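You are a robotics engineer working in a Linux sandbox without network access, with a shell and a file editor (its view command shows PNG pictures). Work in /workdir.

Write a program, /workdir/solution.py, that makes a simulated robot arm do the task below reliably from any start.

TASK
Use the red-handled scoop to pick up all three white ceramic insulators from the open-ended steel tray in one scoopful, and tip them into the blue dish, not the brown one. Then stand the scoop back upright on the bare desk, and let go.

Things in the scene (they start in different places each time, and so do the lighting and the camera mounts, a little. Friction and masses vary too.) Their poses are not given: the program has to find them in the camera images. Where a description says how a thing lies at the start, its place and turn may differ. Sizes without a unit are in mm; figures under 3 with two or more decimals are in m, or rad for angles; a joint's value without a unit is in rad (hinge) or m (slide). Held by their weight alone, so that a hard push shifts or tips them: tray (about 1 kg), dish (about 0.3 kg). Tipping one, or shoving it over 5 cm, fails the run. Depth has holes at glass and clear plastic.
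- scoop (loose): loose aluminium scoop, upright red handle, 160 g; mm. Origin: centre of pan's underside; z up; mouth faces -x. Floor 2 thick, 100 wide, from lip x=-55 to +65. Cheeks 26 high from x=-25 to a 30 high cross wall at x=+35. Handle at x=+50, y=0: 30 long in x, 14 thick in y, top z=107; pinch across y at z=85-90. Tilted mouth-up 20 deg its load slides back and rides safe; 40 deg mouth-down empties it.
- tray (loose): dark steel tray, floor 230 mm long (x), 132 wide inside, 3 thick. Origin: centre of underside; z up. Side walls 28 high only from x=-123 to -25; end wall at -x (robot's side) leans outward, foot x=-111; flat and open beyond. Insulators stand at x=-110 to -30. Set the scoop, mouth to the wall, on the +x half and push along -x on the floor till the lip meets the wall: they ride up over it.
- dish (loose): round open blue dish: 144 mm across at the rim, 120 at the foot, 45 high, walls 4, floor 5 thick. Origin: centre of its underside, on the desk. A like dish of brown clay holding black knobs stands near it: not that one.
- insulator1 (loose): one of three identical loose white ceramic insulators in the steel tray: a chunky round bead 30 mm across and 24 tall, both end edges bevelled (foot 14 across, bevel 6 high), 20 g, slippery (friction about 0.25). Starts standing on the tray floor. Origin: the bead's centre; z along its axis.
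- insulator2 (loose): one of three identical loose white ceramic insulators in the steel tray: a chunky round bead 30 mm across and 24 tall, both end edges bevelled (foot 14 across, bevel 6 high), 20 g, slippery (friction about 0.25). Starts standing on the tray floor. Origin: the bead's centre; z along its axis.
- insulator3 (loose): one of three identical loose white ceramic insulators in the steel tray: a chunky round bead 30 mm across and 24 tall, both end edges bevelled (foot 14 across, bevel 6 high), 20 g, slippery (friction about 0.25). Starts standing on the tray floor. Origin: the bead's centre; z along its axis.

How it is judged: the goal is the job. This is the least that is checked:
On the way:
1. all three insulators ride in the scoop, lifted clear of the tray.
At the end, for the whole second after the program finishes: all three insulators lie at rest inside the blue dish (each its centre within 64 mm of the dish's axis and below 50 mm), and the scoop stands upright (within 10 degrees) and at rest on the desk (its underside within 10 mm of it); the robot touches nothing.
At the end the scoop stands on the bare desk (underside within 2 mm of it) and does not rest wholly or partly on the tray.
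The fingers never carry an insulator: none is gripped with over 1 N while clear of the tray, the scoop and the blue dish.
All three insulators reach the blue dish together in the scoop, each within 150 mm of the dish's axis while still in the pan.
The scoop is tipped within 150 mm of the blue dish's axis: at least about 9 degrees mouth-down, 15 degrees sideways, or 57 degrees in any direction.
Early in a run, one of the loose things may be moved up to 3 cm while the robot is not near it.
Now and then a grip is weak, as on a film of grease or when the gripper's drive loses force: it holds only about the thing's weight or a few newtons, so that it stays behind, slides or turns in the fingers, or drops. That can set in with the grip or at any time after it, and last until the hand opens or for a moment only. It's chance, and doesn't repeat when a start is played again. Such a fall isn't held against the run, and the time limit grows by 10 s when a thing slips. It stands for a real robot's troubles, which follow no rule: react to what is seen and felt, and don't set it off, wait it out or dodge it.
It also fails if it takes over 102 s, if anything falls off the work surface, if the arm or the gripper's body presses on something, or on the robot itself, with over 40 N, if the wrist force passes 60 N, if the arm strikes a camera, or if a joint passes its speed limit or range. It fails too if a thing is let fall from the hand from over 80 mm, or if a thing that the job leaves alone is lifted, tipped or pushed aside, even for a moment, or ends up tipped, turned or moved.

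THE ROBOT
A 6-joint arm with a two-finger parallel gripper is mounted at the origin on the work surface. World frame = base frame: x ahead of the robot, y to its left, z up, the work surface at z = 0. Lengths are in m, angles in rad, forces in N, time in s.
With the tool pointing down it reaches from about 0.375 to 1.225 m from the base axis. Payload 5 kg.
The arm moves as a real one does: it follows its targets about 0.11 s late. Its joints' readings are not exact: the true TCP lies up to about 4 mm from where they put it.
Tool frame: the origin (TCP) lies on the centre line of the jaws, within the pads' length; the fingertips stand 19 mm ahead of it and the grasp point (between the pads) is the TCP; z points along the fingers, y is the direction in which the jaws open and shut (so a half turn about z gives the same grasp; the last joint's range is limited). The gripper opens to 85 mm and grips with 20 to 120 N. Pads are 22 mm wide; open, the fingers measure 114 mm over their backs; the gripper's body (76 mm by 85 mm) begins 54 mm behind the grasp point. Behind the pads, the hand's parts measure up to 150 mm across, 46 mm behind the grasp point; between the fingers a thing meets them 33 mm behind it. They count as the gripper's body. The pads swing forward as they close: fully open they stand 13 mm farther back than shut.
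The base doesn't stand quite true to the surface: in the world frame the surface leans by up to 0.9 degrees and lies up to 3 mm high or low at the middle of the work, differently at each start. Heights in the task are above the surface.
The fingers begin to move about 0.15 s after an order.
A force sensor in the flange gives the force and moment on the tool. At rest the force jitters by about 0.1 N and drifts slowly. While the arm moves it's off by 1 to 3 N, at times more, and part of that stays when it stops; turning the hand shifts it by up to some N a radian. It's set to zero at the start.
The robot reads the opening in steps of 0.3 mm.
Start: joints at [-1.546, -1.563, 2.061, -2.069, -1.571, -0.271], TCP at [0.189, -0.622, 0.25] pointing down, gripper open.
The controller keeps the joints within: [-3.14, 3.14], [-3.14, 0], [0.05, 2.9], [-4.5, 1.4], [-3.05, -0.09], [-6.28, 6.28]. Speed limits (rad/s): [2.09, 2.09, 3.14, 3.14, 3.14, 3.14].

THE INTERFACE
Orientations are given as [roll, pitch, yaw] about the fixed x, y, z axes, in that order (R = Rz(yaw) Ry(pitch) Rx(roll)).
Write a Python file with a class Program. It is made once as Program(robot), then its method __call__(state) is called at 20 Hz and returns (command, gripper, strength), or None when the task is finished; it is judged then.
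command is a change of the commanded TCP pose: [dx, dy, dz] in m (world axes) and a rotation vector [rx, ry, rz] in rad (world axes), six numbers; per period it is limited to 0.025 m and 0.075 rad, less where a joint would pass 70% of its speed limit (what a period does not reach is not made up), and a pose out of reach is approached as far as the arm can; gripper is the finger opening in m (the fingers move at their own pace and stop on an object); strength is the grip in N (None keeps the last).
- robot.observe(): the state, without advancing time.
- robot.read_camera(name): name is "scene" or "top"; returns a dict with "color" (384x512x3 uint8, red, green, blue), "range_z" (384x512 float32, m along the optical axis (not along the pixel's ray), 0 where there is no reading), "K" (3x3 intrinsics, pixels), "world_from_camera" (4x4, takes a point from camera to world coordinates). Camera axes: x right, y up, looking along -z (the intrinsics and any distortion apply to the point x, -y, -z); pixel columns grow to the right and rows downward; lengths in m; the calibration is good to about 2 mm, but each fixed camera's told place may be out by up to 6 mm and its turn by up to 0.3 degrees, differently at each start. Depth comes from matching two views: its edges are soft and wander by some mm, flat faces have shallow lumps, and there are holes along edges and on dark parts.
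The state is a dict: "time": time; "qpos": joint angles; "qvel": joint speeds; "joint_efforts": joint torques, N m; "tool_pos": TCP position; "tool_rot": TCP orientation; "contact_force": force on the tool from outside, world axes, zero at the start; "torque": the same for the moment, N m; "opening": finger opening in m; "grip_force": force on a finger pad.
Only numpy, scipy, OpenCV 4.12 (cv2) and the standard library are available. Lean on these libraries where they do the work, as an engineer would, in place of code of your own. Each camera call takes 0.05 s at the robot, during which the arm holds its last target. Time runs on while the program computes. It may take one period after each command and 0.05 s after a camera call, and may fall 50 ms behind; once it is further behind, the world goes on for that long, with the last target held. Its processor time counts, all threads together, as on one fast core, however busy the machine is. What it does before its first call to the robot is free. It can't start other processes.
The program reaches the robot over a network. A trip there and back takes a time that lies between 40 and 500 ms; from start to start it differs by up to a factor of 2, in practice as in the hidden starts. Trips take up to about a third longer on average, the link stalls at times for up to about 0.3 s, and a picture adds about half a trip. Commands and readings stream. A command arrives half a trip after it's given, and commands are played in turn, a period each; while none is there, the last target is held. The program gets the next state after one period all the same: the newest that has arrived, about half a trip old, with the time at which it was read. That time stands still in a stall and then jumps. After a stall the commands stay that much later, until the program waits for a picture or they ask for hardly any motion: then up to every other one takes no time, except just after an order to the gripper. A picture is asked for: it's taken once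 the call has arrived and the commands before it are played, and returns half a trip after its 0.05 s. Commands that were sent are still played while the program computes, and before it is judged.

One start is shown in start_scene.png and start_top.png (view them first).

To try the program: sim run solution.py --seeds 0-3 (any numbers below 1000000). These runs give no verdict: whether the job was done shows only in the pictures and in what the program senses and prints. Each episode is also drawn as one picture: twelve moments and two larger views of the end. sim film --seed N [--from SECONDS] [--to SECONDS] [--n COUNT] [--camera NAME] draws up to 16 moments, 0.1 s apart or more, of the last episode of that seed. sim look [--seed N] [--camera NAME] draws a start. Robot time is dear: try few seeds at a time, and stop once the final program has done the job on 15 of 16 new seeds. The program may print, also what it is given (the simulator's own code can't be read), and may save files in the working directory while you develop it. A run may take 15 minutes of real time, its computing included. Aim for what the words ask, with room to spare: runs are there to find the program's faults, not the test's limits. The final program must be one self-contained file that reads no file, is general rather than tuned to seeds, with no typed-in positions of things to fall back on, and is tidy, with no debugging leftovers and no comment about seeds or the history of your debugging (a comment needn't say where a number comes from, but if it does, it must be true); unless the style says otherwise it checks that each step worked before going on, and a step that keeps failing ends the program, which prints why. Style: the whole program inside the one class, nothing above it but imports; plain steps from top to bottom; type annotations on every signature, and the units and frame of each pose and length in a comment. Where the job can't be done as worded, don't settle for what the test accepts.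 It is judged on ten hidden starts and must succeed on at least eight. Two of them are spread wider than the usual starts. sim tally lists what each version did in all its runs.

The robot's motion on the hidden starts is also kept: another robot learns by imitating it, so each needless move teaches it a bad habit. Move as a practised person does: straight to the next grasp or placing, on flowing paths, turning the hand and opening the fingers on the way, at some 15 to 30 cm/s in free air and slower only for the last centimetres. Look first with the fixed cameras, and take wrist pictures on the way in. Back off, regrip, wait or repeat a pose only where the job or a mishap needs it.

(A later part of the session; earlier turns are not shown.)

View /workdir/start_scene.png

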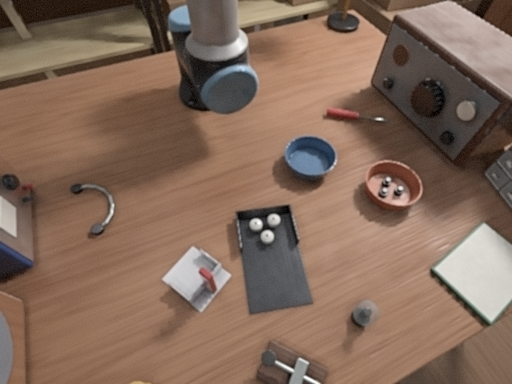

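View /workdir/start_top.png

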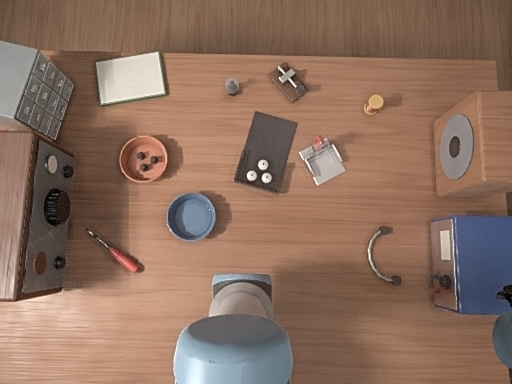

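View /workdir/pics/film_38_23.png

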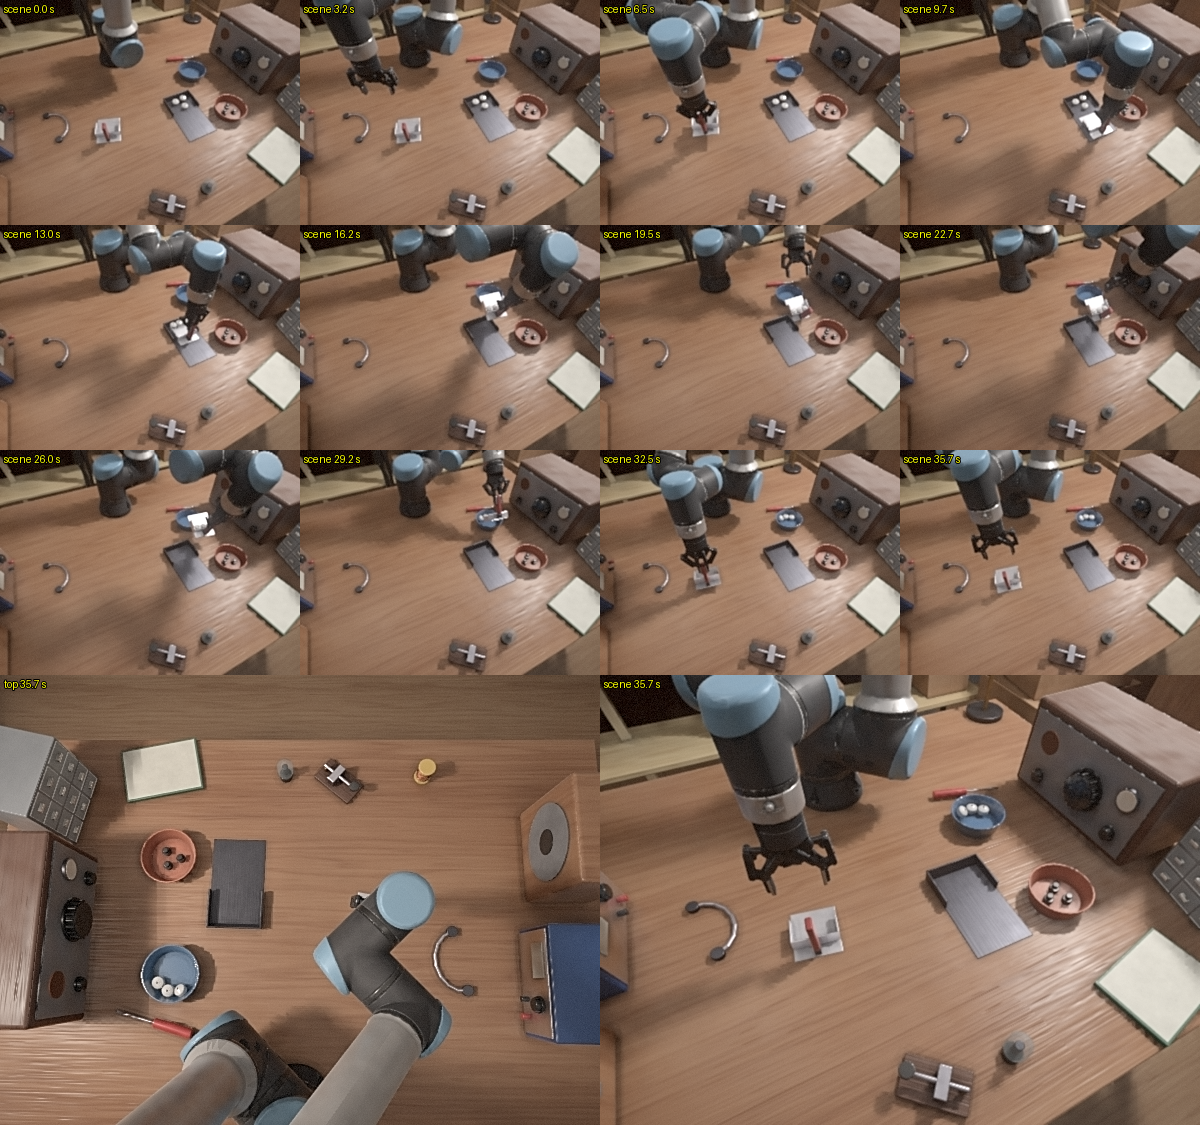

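```bash
cd /workdir && md5sum solution.py && sim run solution.py --seeds 100-103
```

```text
cdff3186da3a03b8b557f7da8b26cb6b  solution.py
seed 100: ran (25.57 s, 0.55 s of it while the program computed)
  peaks (forces smoothed over 0.04 s; joint_speed as a share of its limit): {'wrist_N': 8.73, 'joint_speed': 0.43}
  printed:
    Done.
seed 101: ran (25.32 s, 0.68 s of it while the program computed)
  peaks (forces smoothed over 0.04 s; joint_speed as a share of its limit): {'wrist_N': 7.55, 'joint_speed': 0.42}
  printed:
    Done.
seed 102: ran (24.89 s, 0.38 s of it while the program computed)
  peaks (forces smoothed over 0.04 s; joint_speed as a share of its limit): {'wrist_N': 7.79, 'joint_speed': 0.43}
  printed:
    Done.
seed 103: ran (25.95 s, 0.56 s of it while the program computed)
  peaks (forces smoothed over 0.04 s; joint_speed as a share of its limit): {'wrist_N': 7.86, 'joint_speed': 0.43}
  printed:
    Done.
seed 100 drawn, picture: /workdir/pics/film_42_100.png
seed 101 drawn, picture: /workdir/pics/film_42_101.png
seed 102 drawn, picture: /workdir/pics/film_42_102.png
seed 103 drawn, picture: /workdir/pics/film_42_103.png
4 run
```

View /workdir/pics/film_42_100.png

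View /workdir/pics/film_42_101.png

View /workdir/pics/film_42_102.png

View /workdir/pics/film_42_103.png

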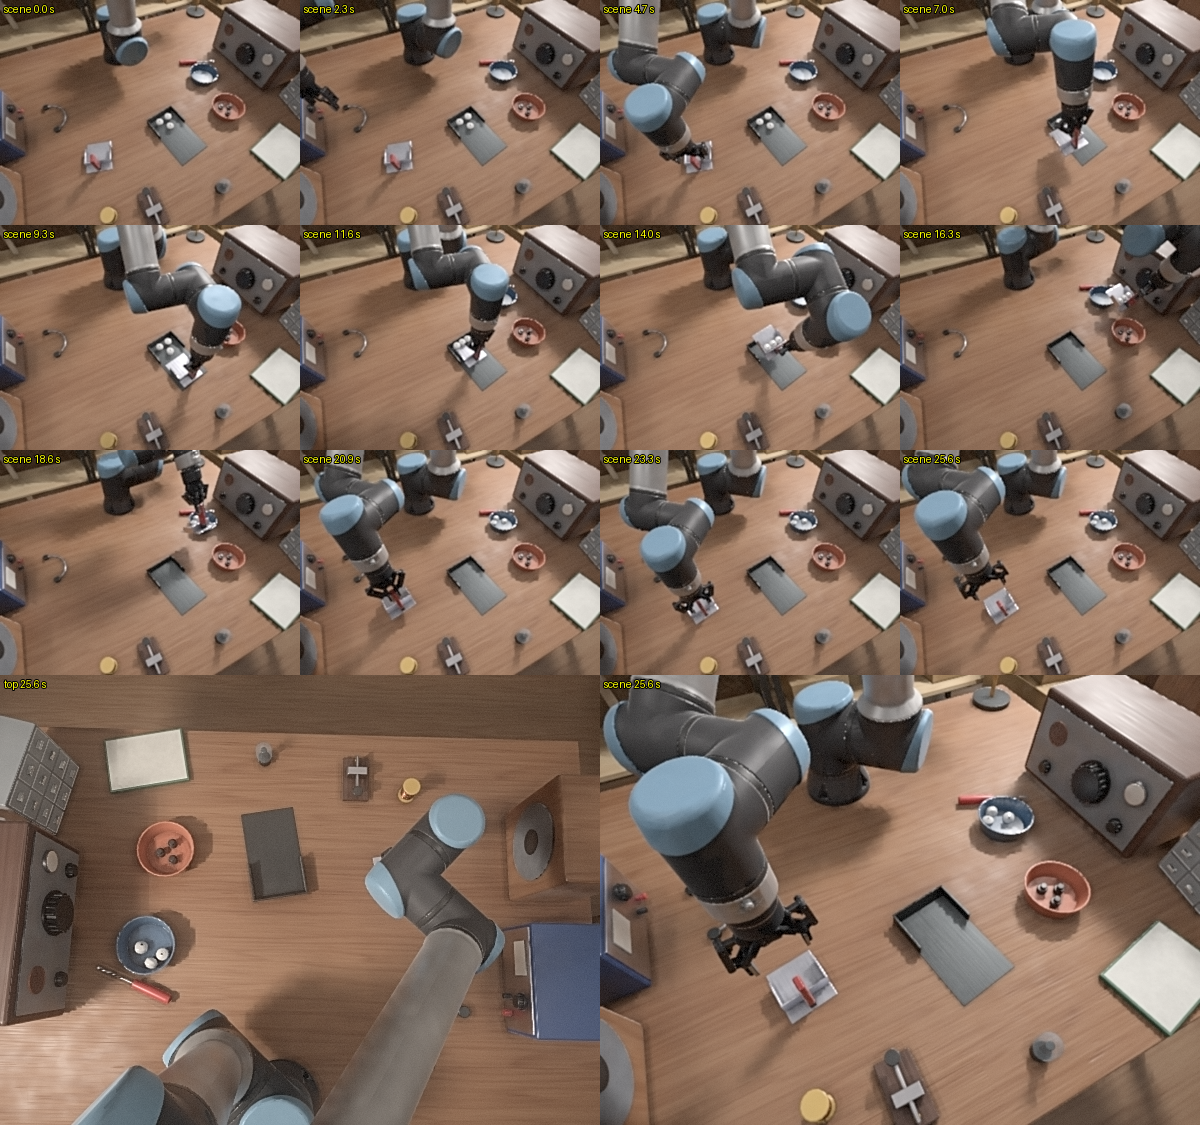

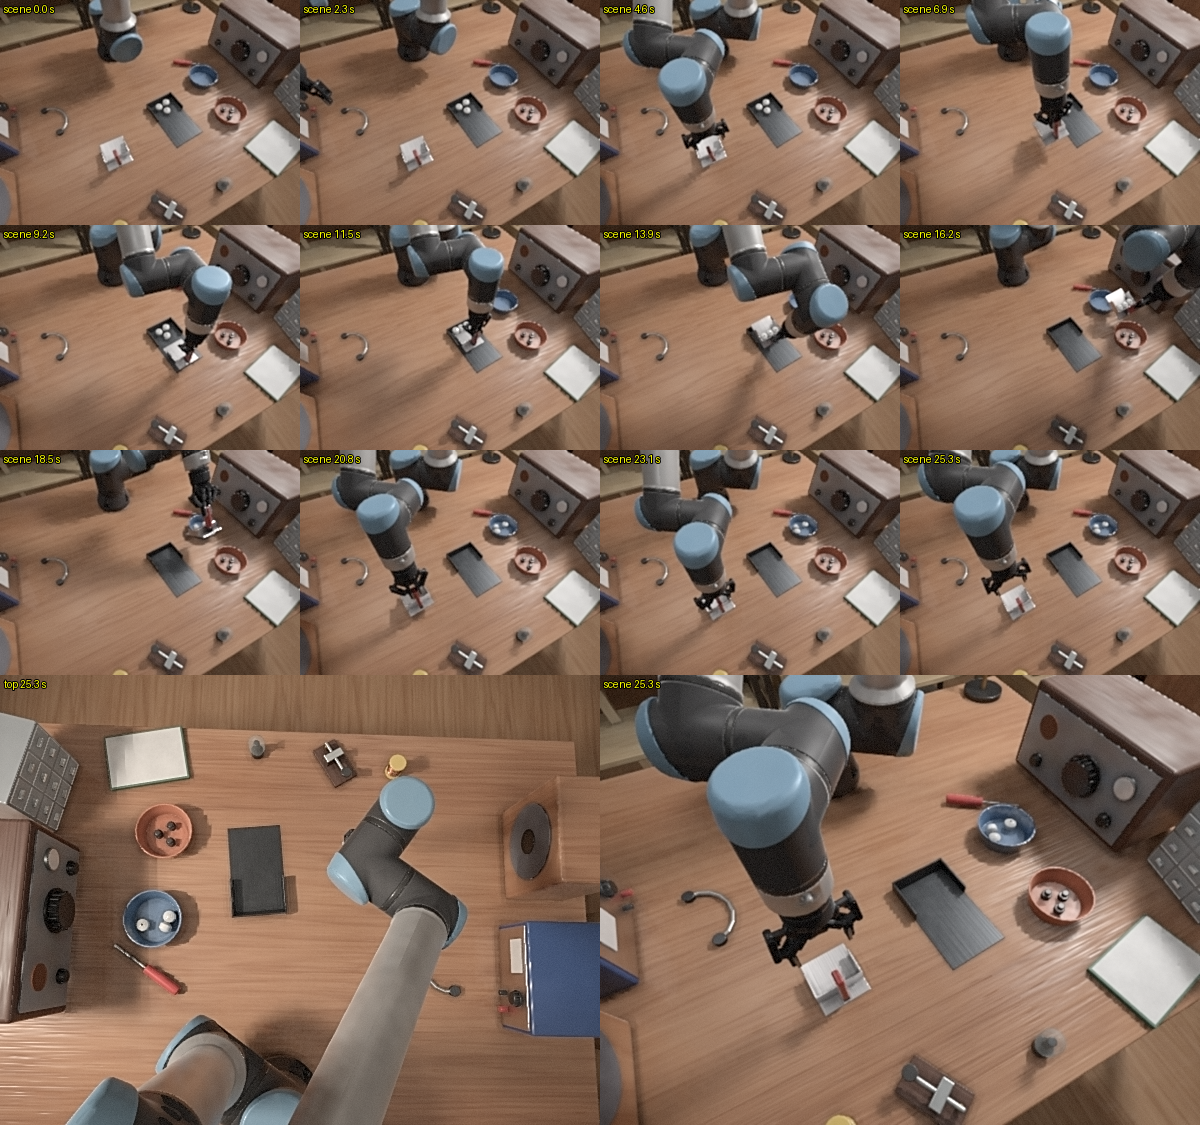

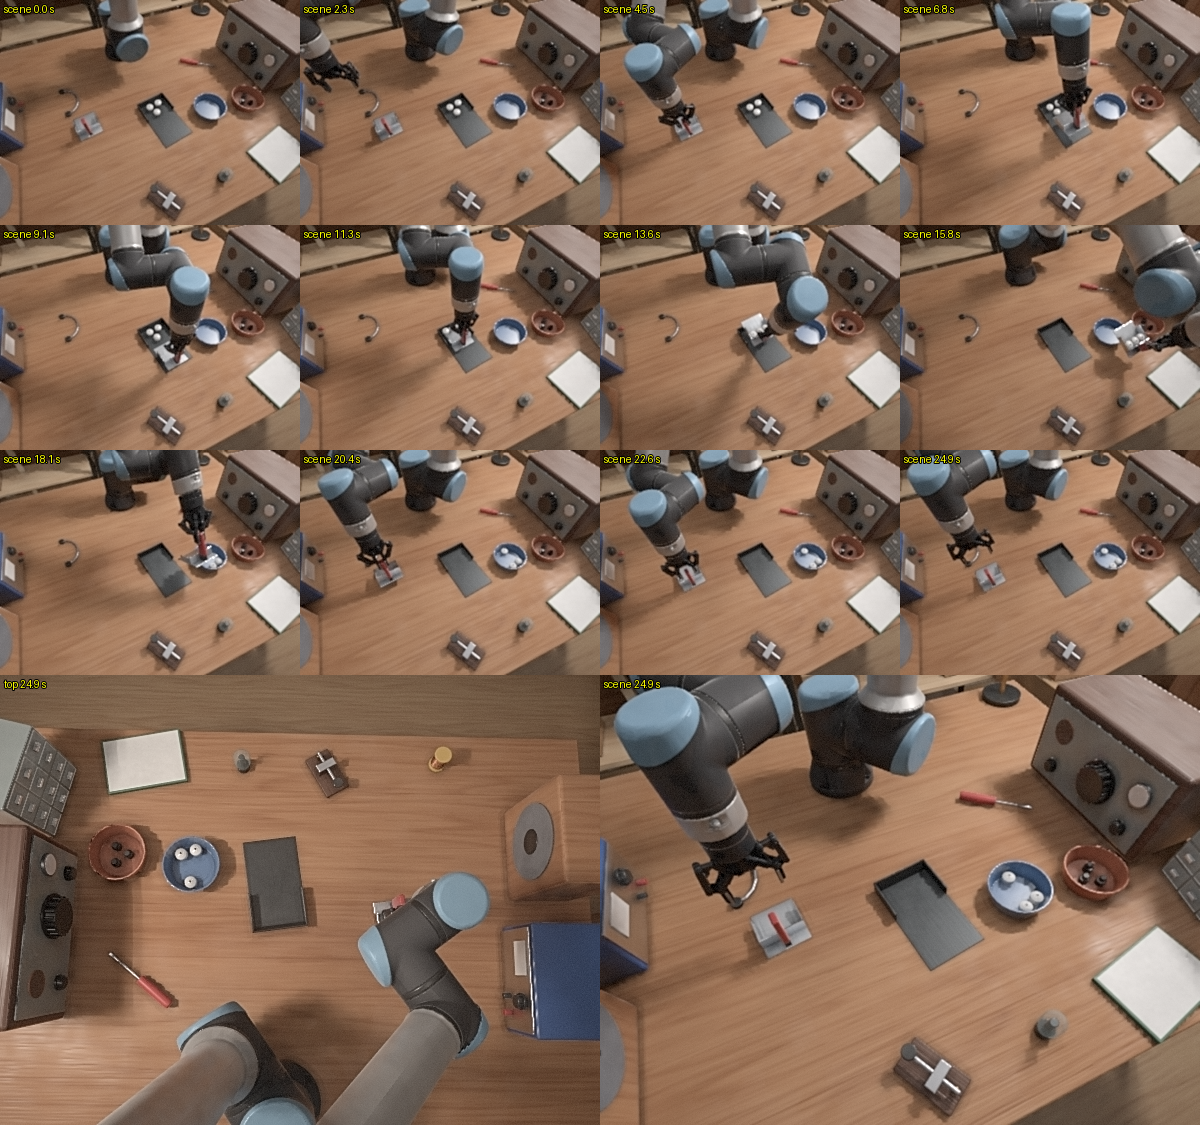

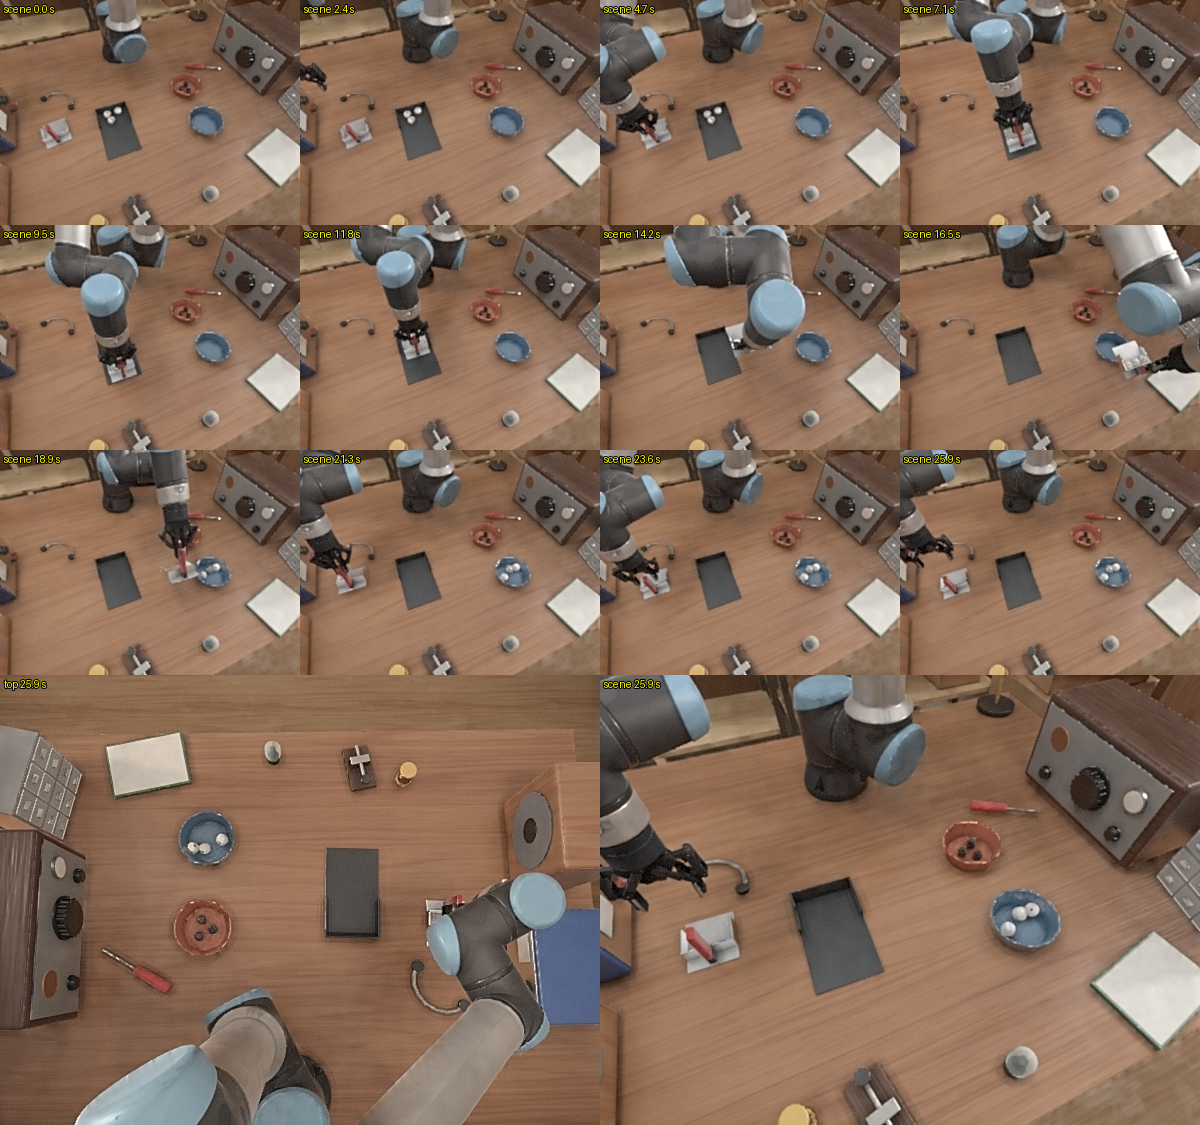

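```bash
cd /workdir && sim film --seed 103 --from 20 --to 26 --n 4 --camera top; sim run solution.py --seeds 104-107
```

```text
picture: /workdir/pics/part_1_103.png
seed 104: ran (28.42 s, 0.62 s of it while the program computed)
  peaks (forces smoothed over 0.04 s; joint_speed as a share of its limit): {'wrist_N': 10.4, 'joint_speed': 0.43}
  printed:
    Done.
seed 105: ran (24.28 s, 0.72 s of it while the program computed)
  peaks (forces smoothed over 0.04 s; joint_speed as a share of its limit): {'wrist_N': 8.45, 'joint_speed': 0.44}
  printed:
    Done.
seed 106: ran (26.36 s, 0.71 s of it while the program computed)
  peaks (forces smoothed over 0.04 s; joint_speed as a share of its limit): {'wrist_N': 7.65, 'joint_speed': 0.49}
  printed:
    Done.
seed 107: ran (25.71 s, 0.67 s of it while the program computed)
  peaks (forces smoothed over 0.04 s; joint_speed as a share of its limit): {'wrist_N': 8.7, 'joint_speed': 0.43}
  printed:
    Done.
seed 104 drawn, picture: /workdir/pics/film_46_104.png
seed 105 drawn, picture: /workdir/pics/film_46_105.png
seed 106 drawn, picture: /workdir/pics/film_46_106.png
seed 107 drawn, picture: /workdir/pics/film_46_107.png
4 run
```

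View /workdir/pics/part_1_103.png

View /workdir/pics/film_46_104.png

View /workdir/pics/film_46_105.png

View /workdir/pics/film_46_106.png

View /workdir/pics/film_46_107.png

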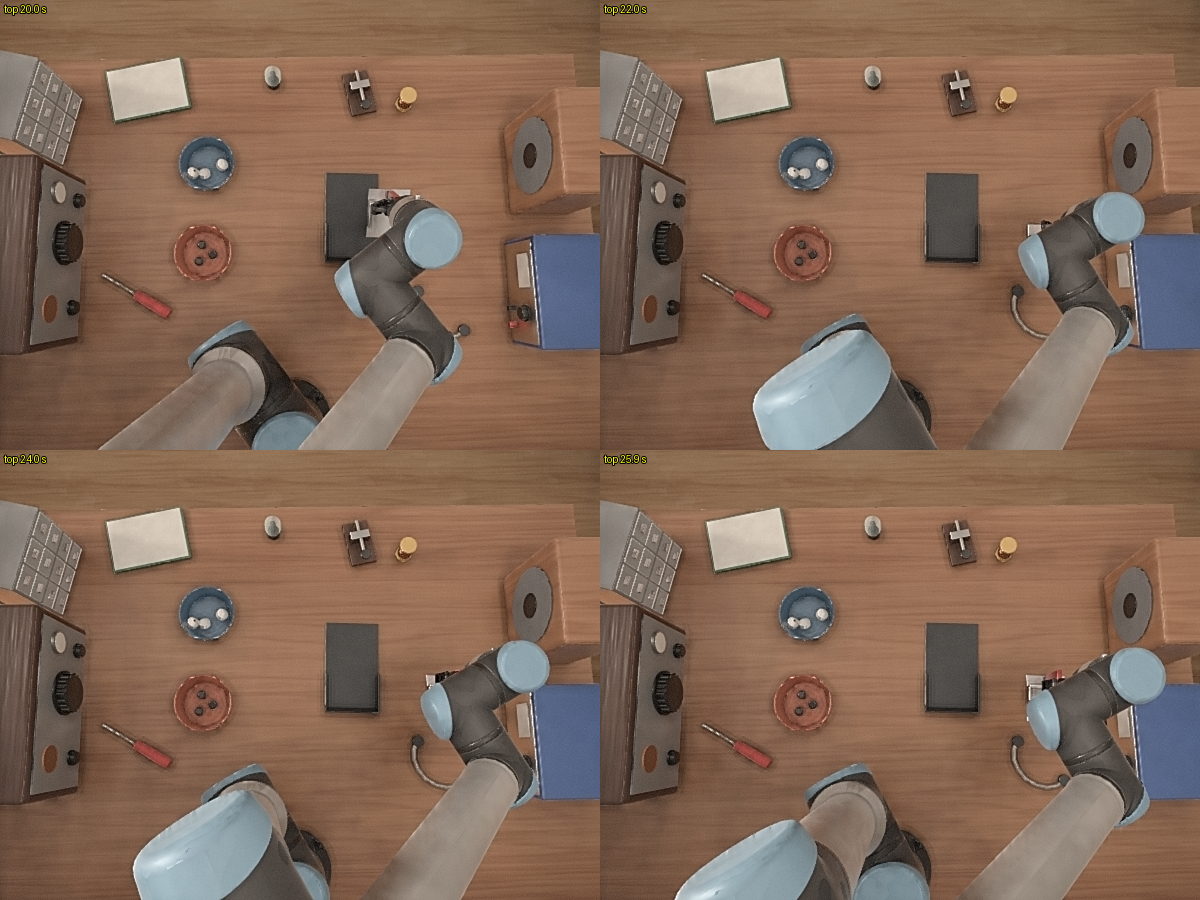

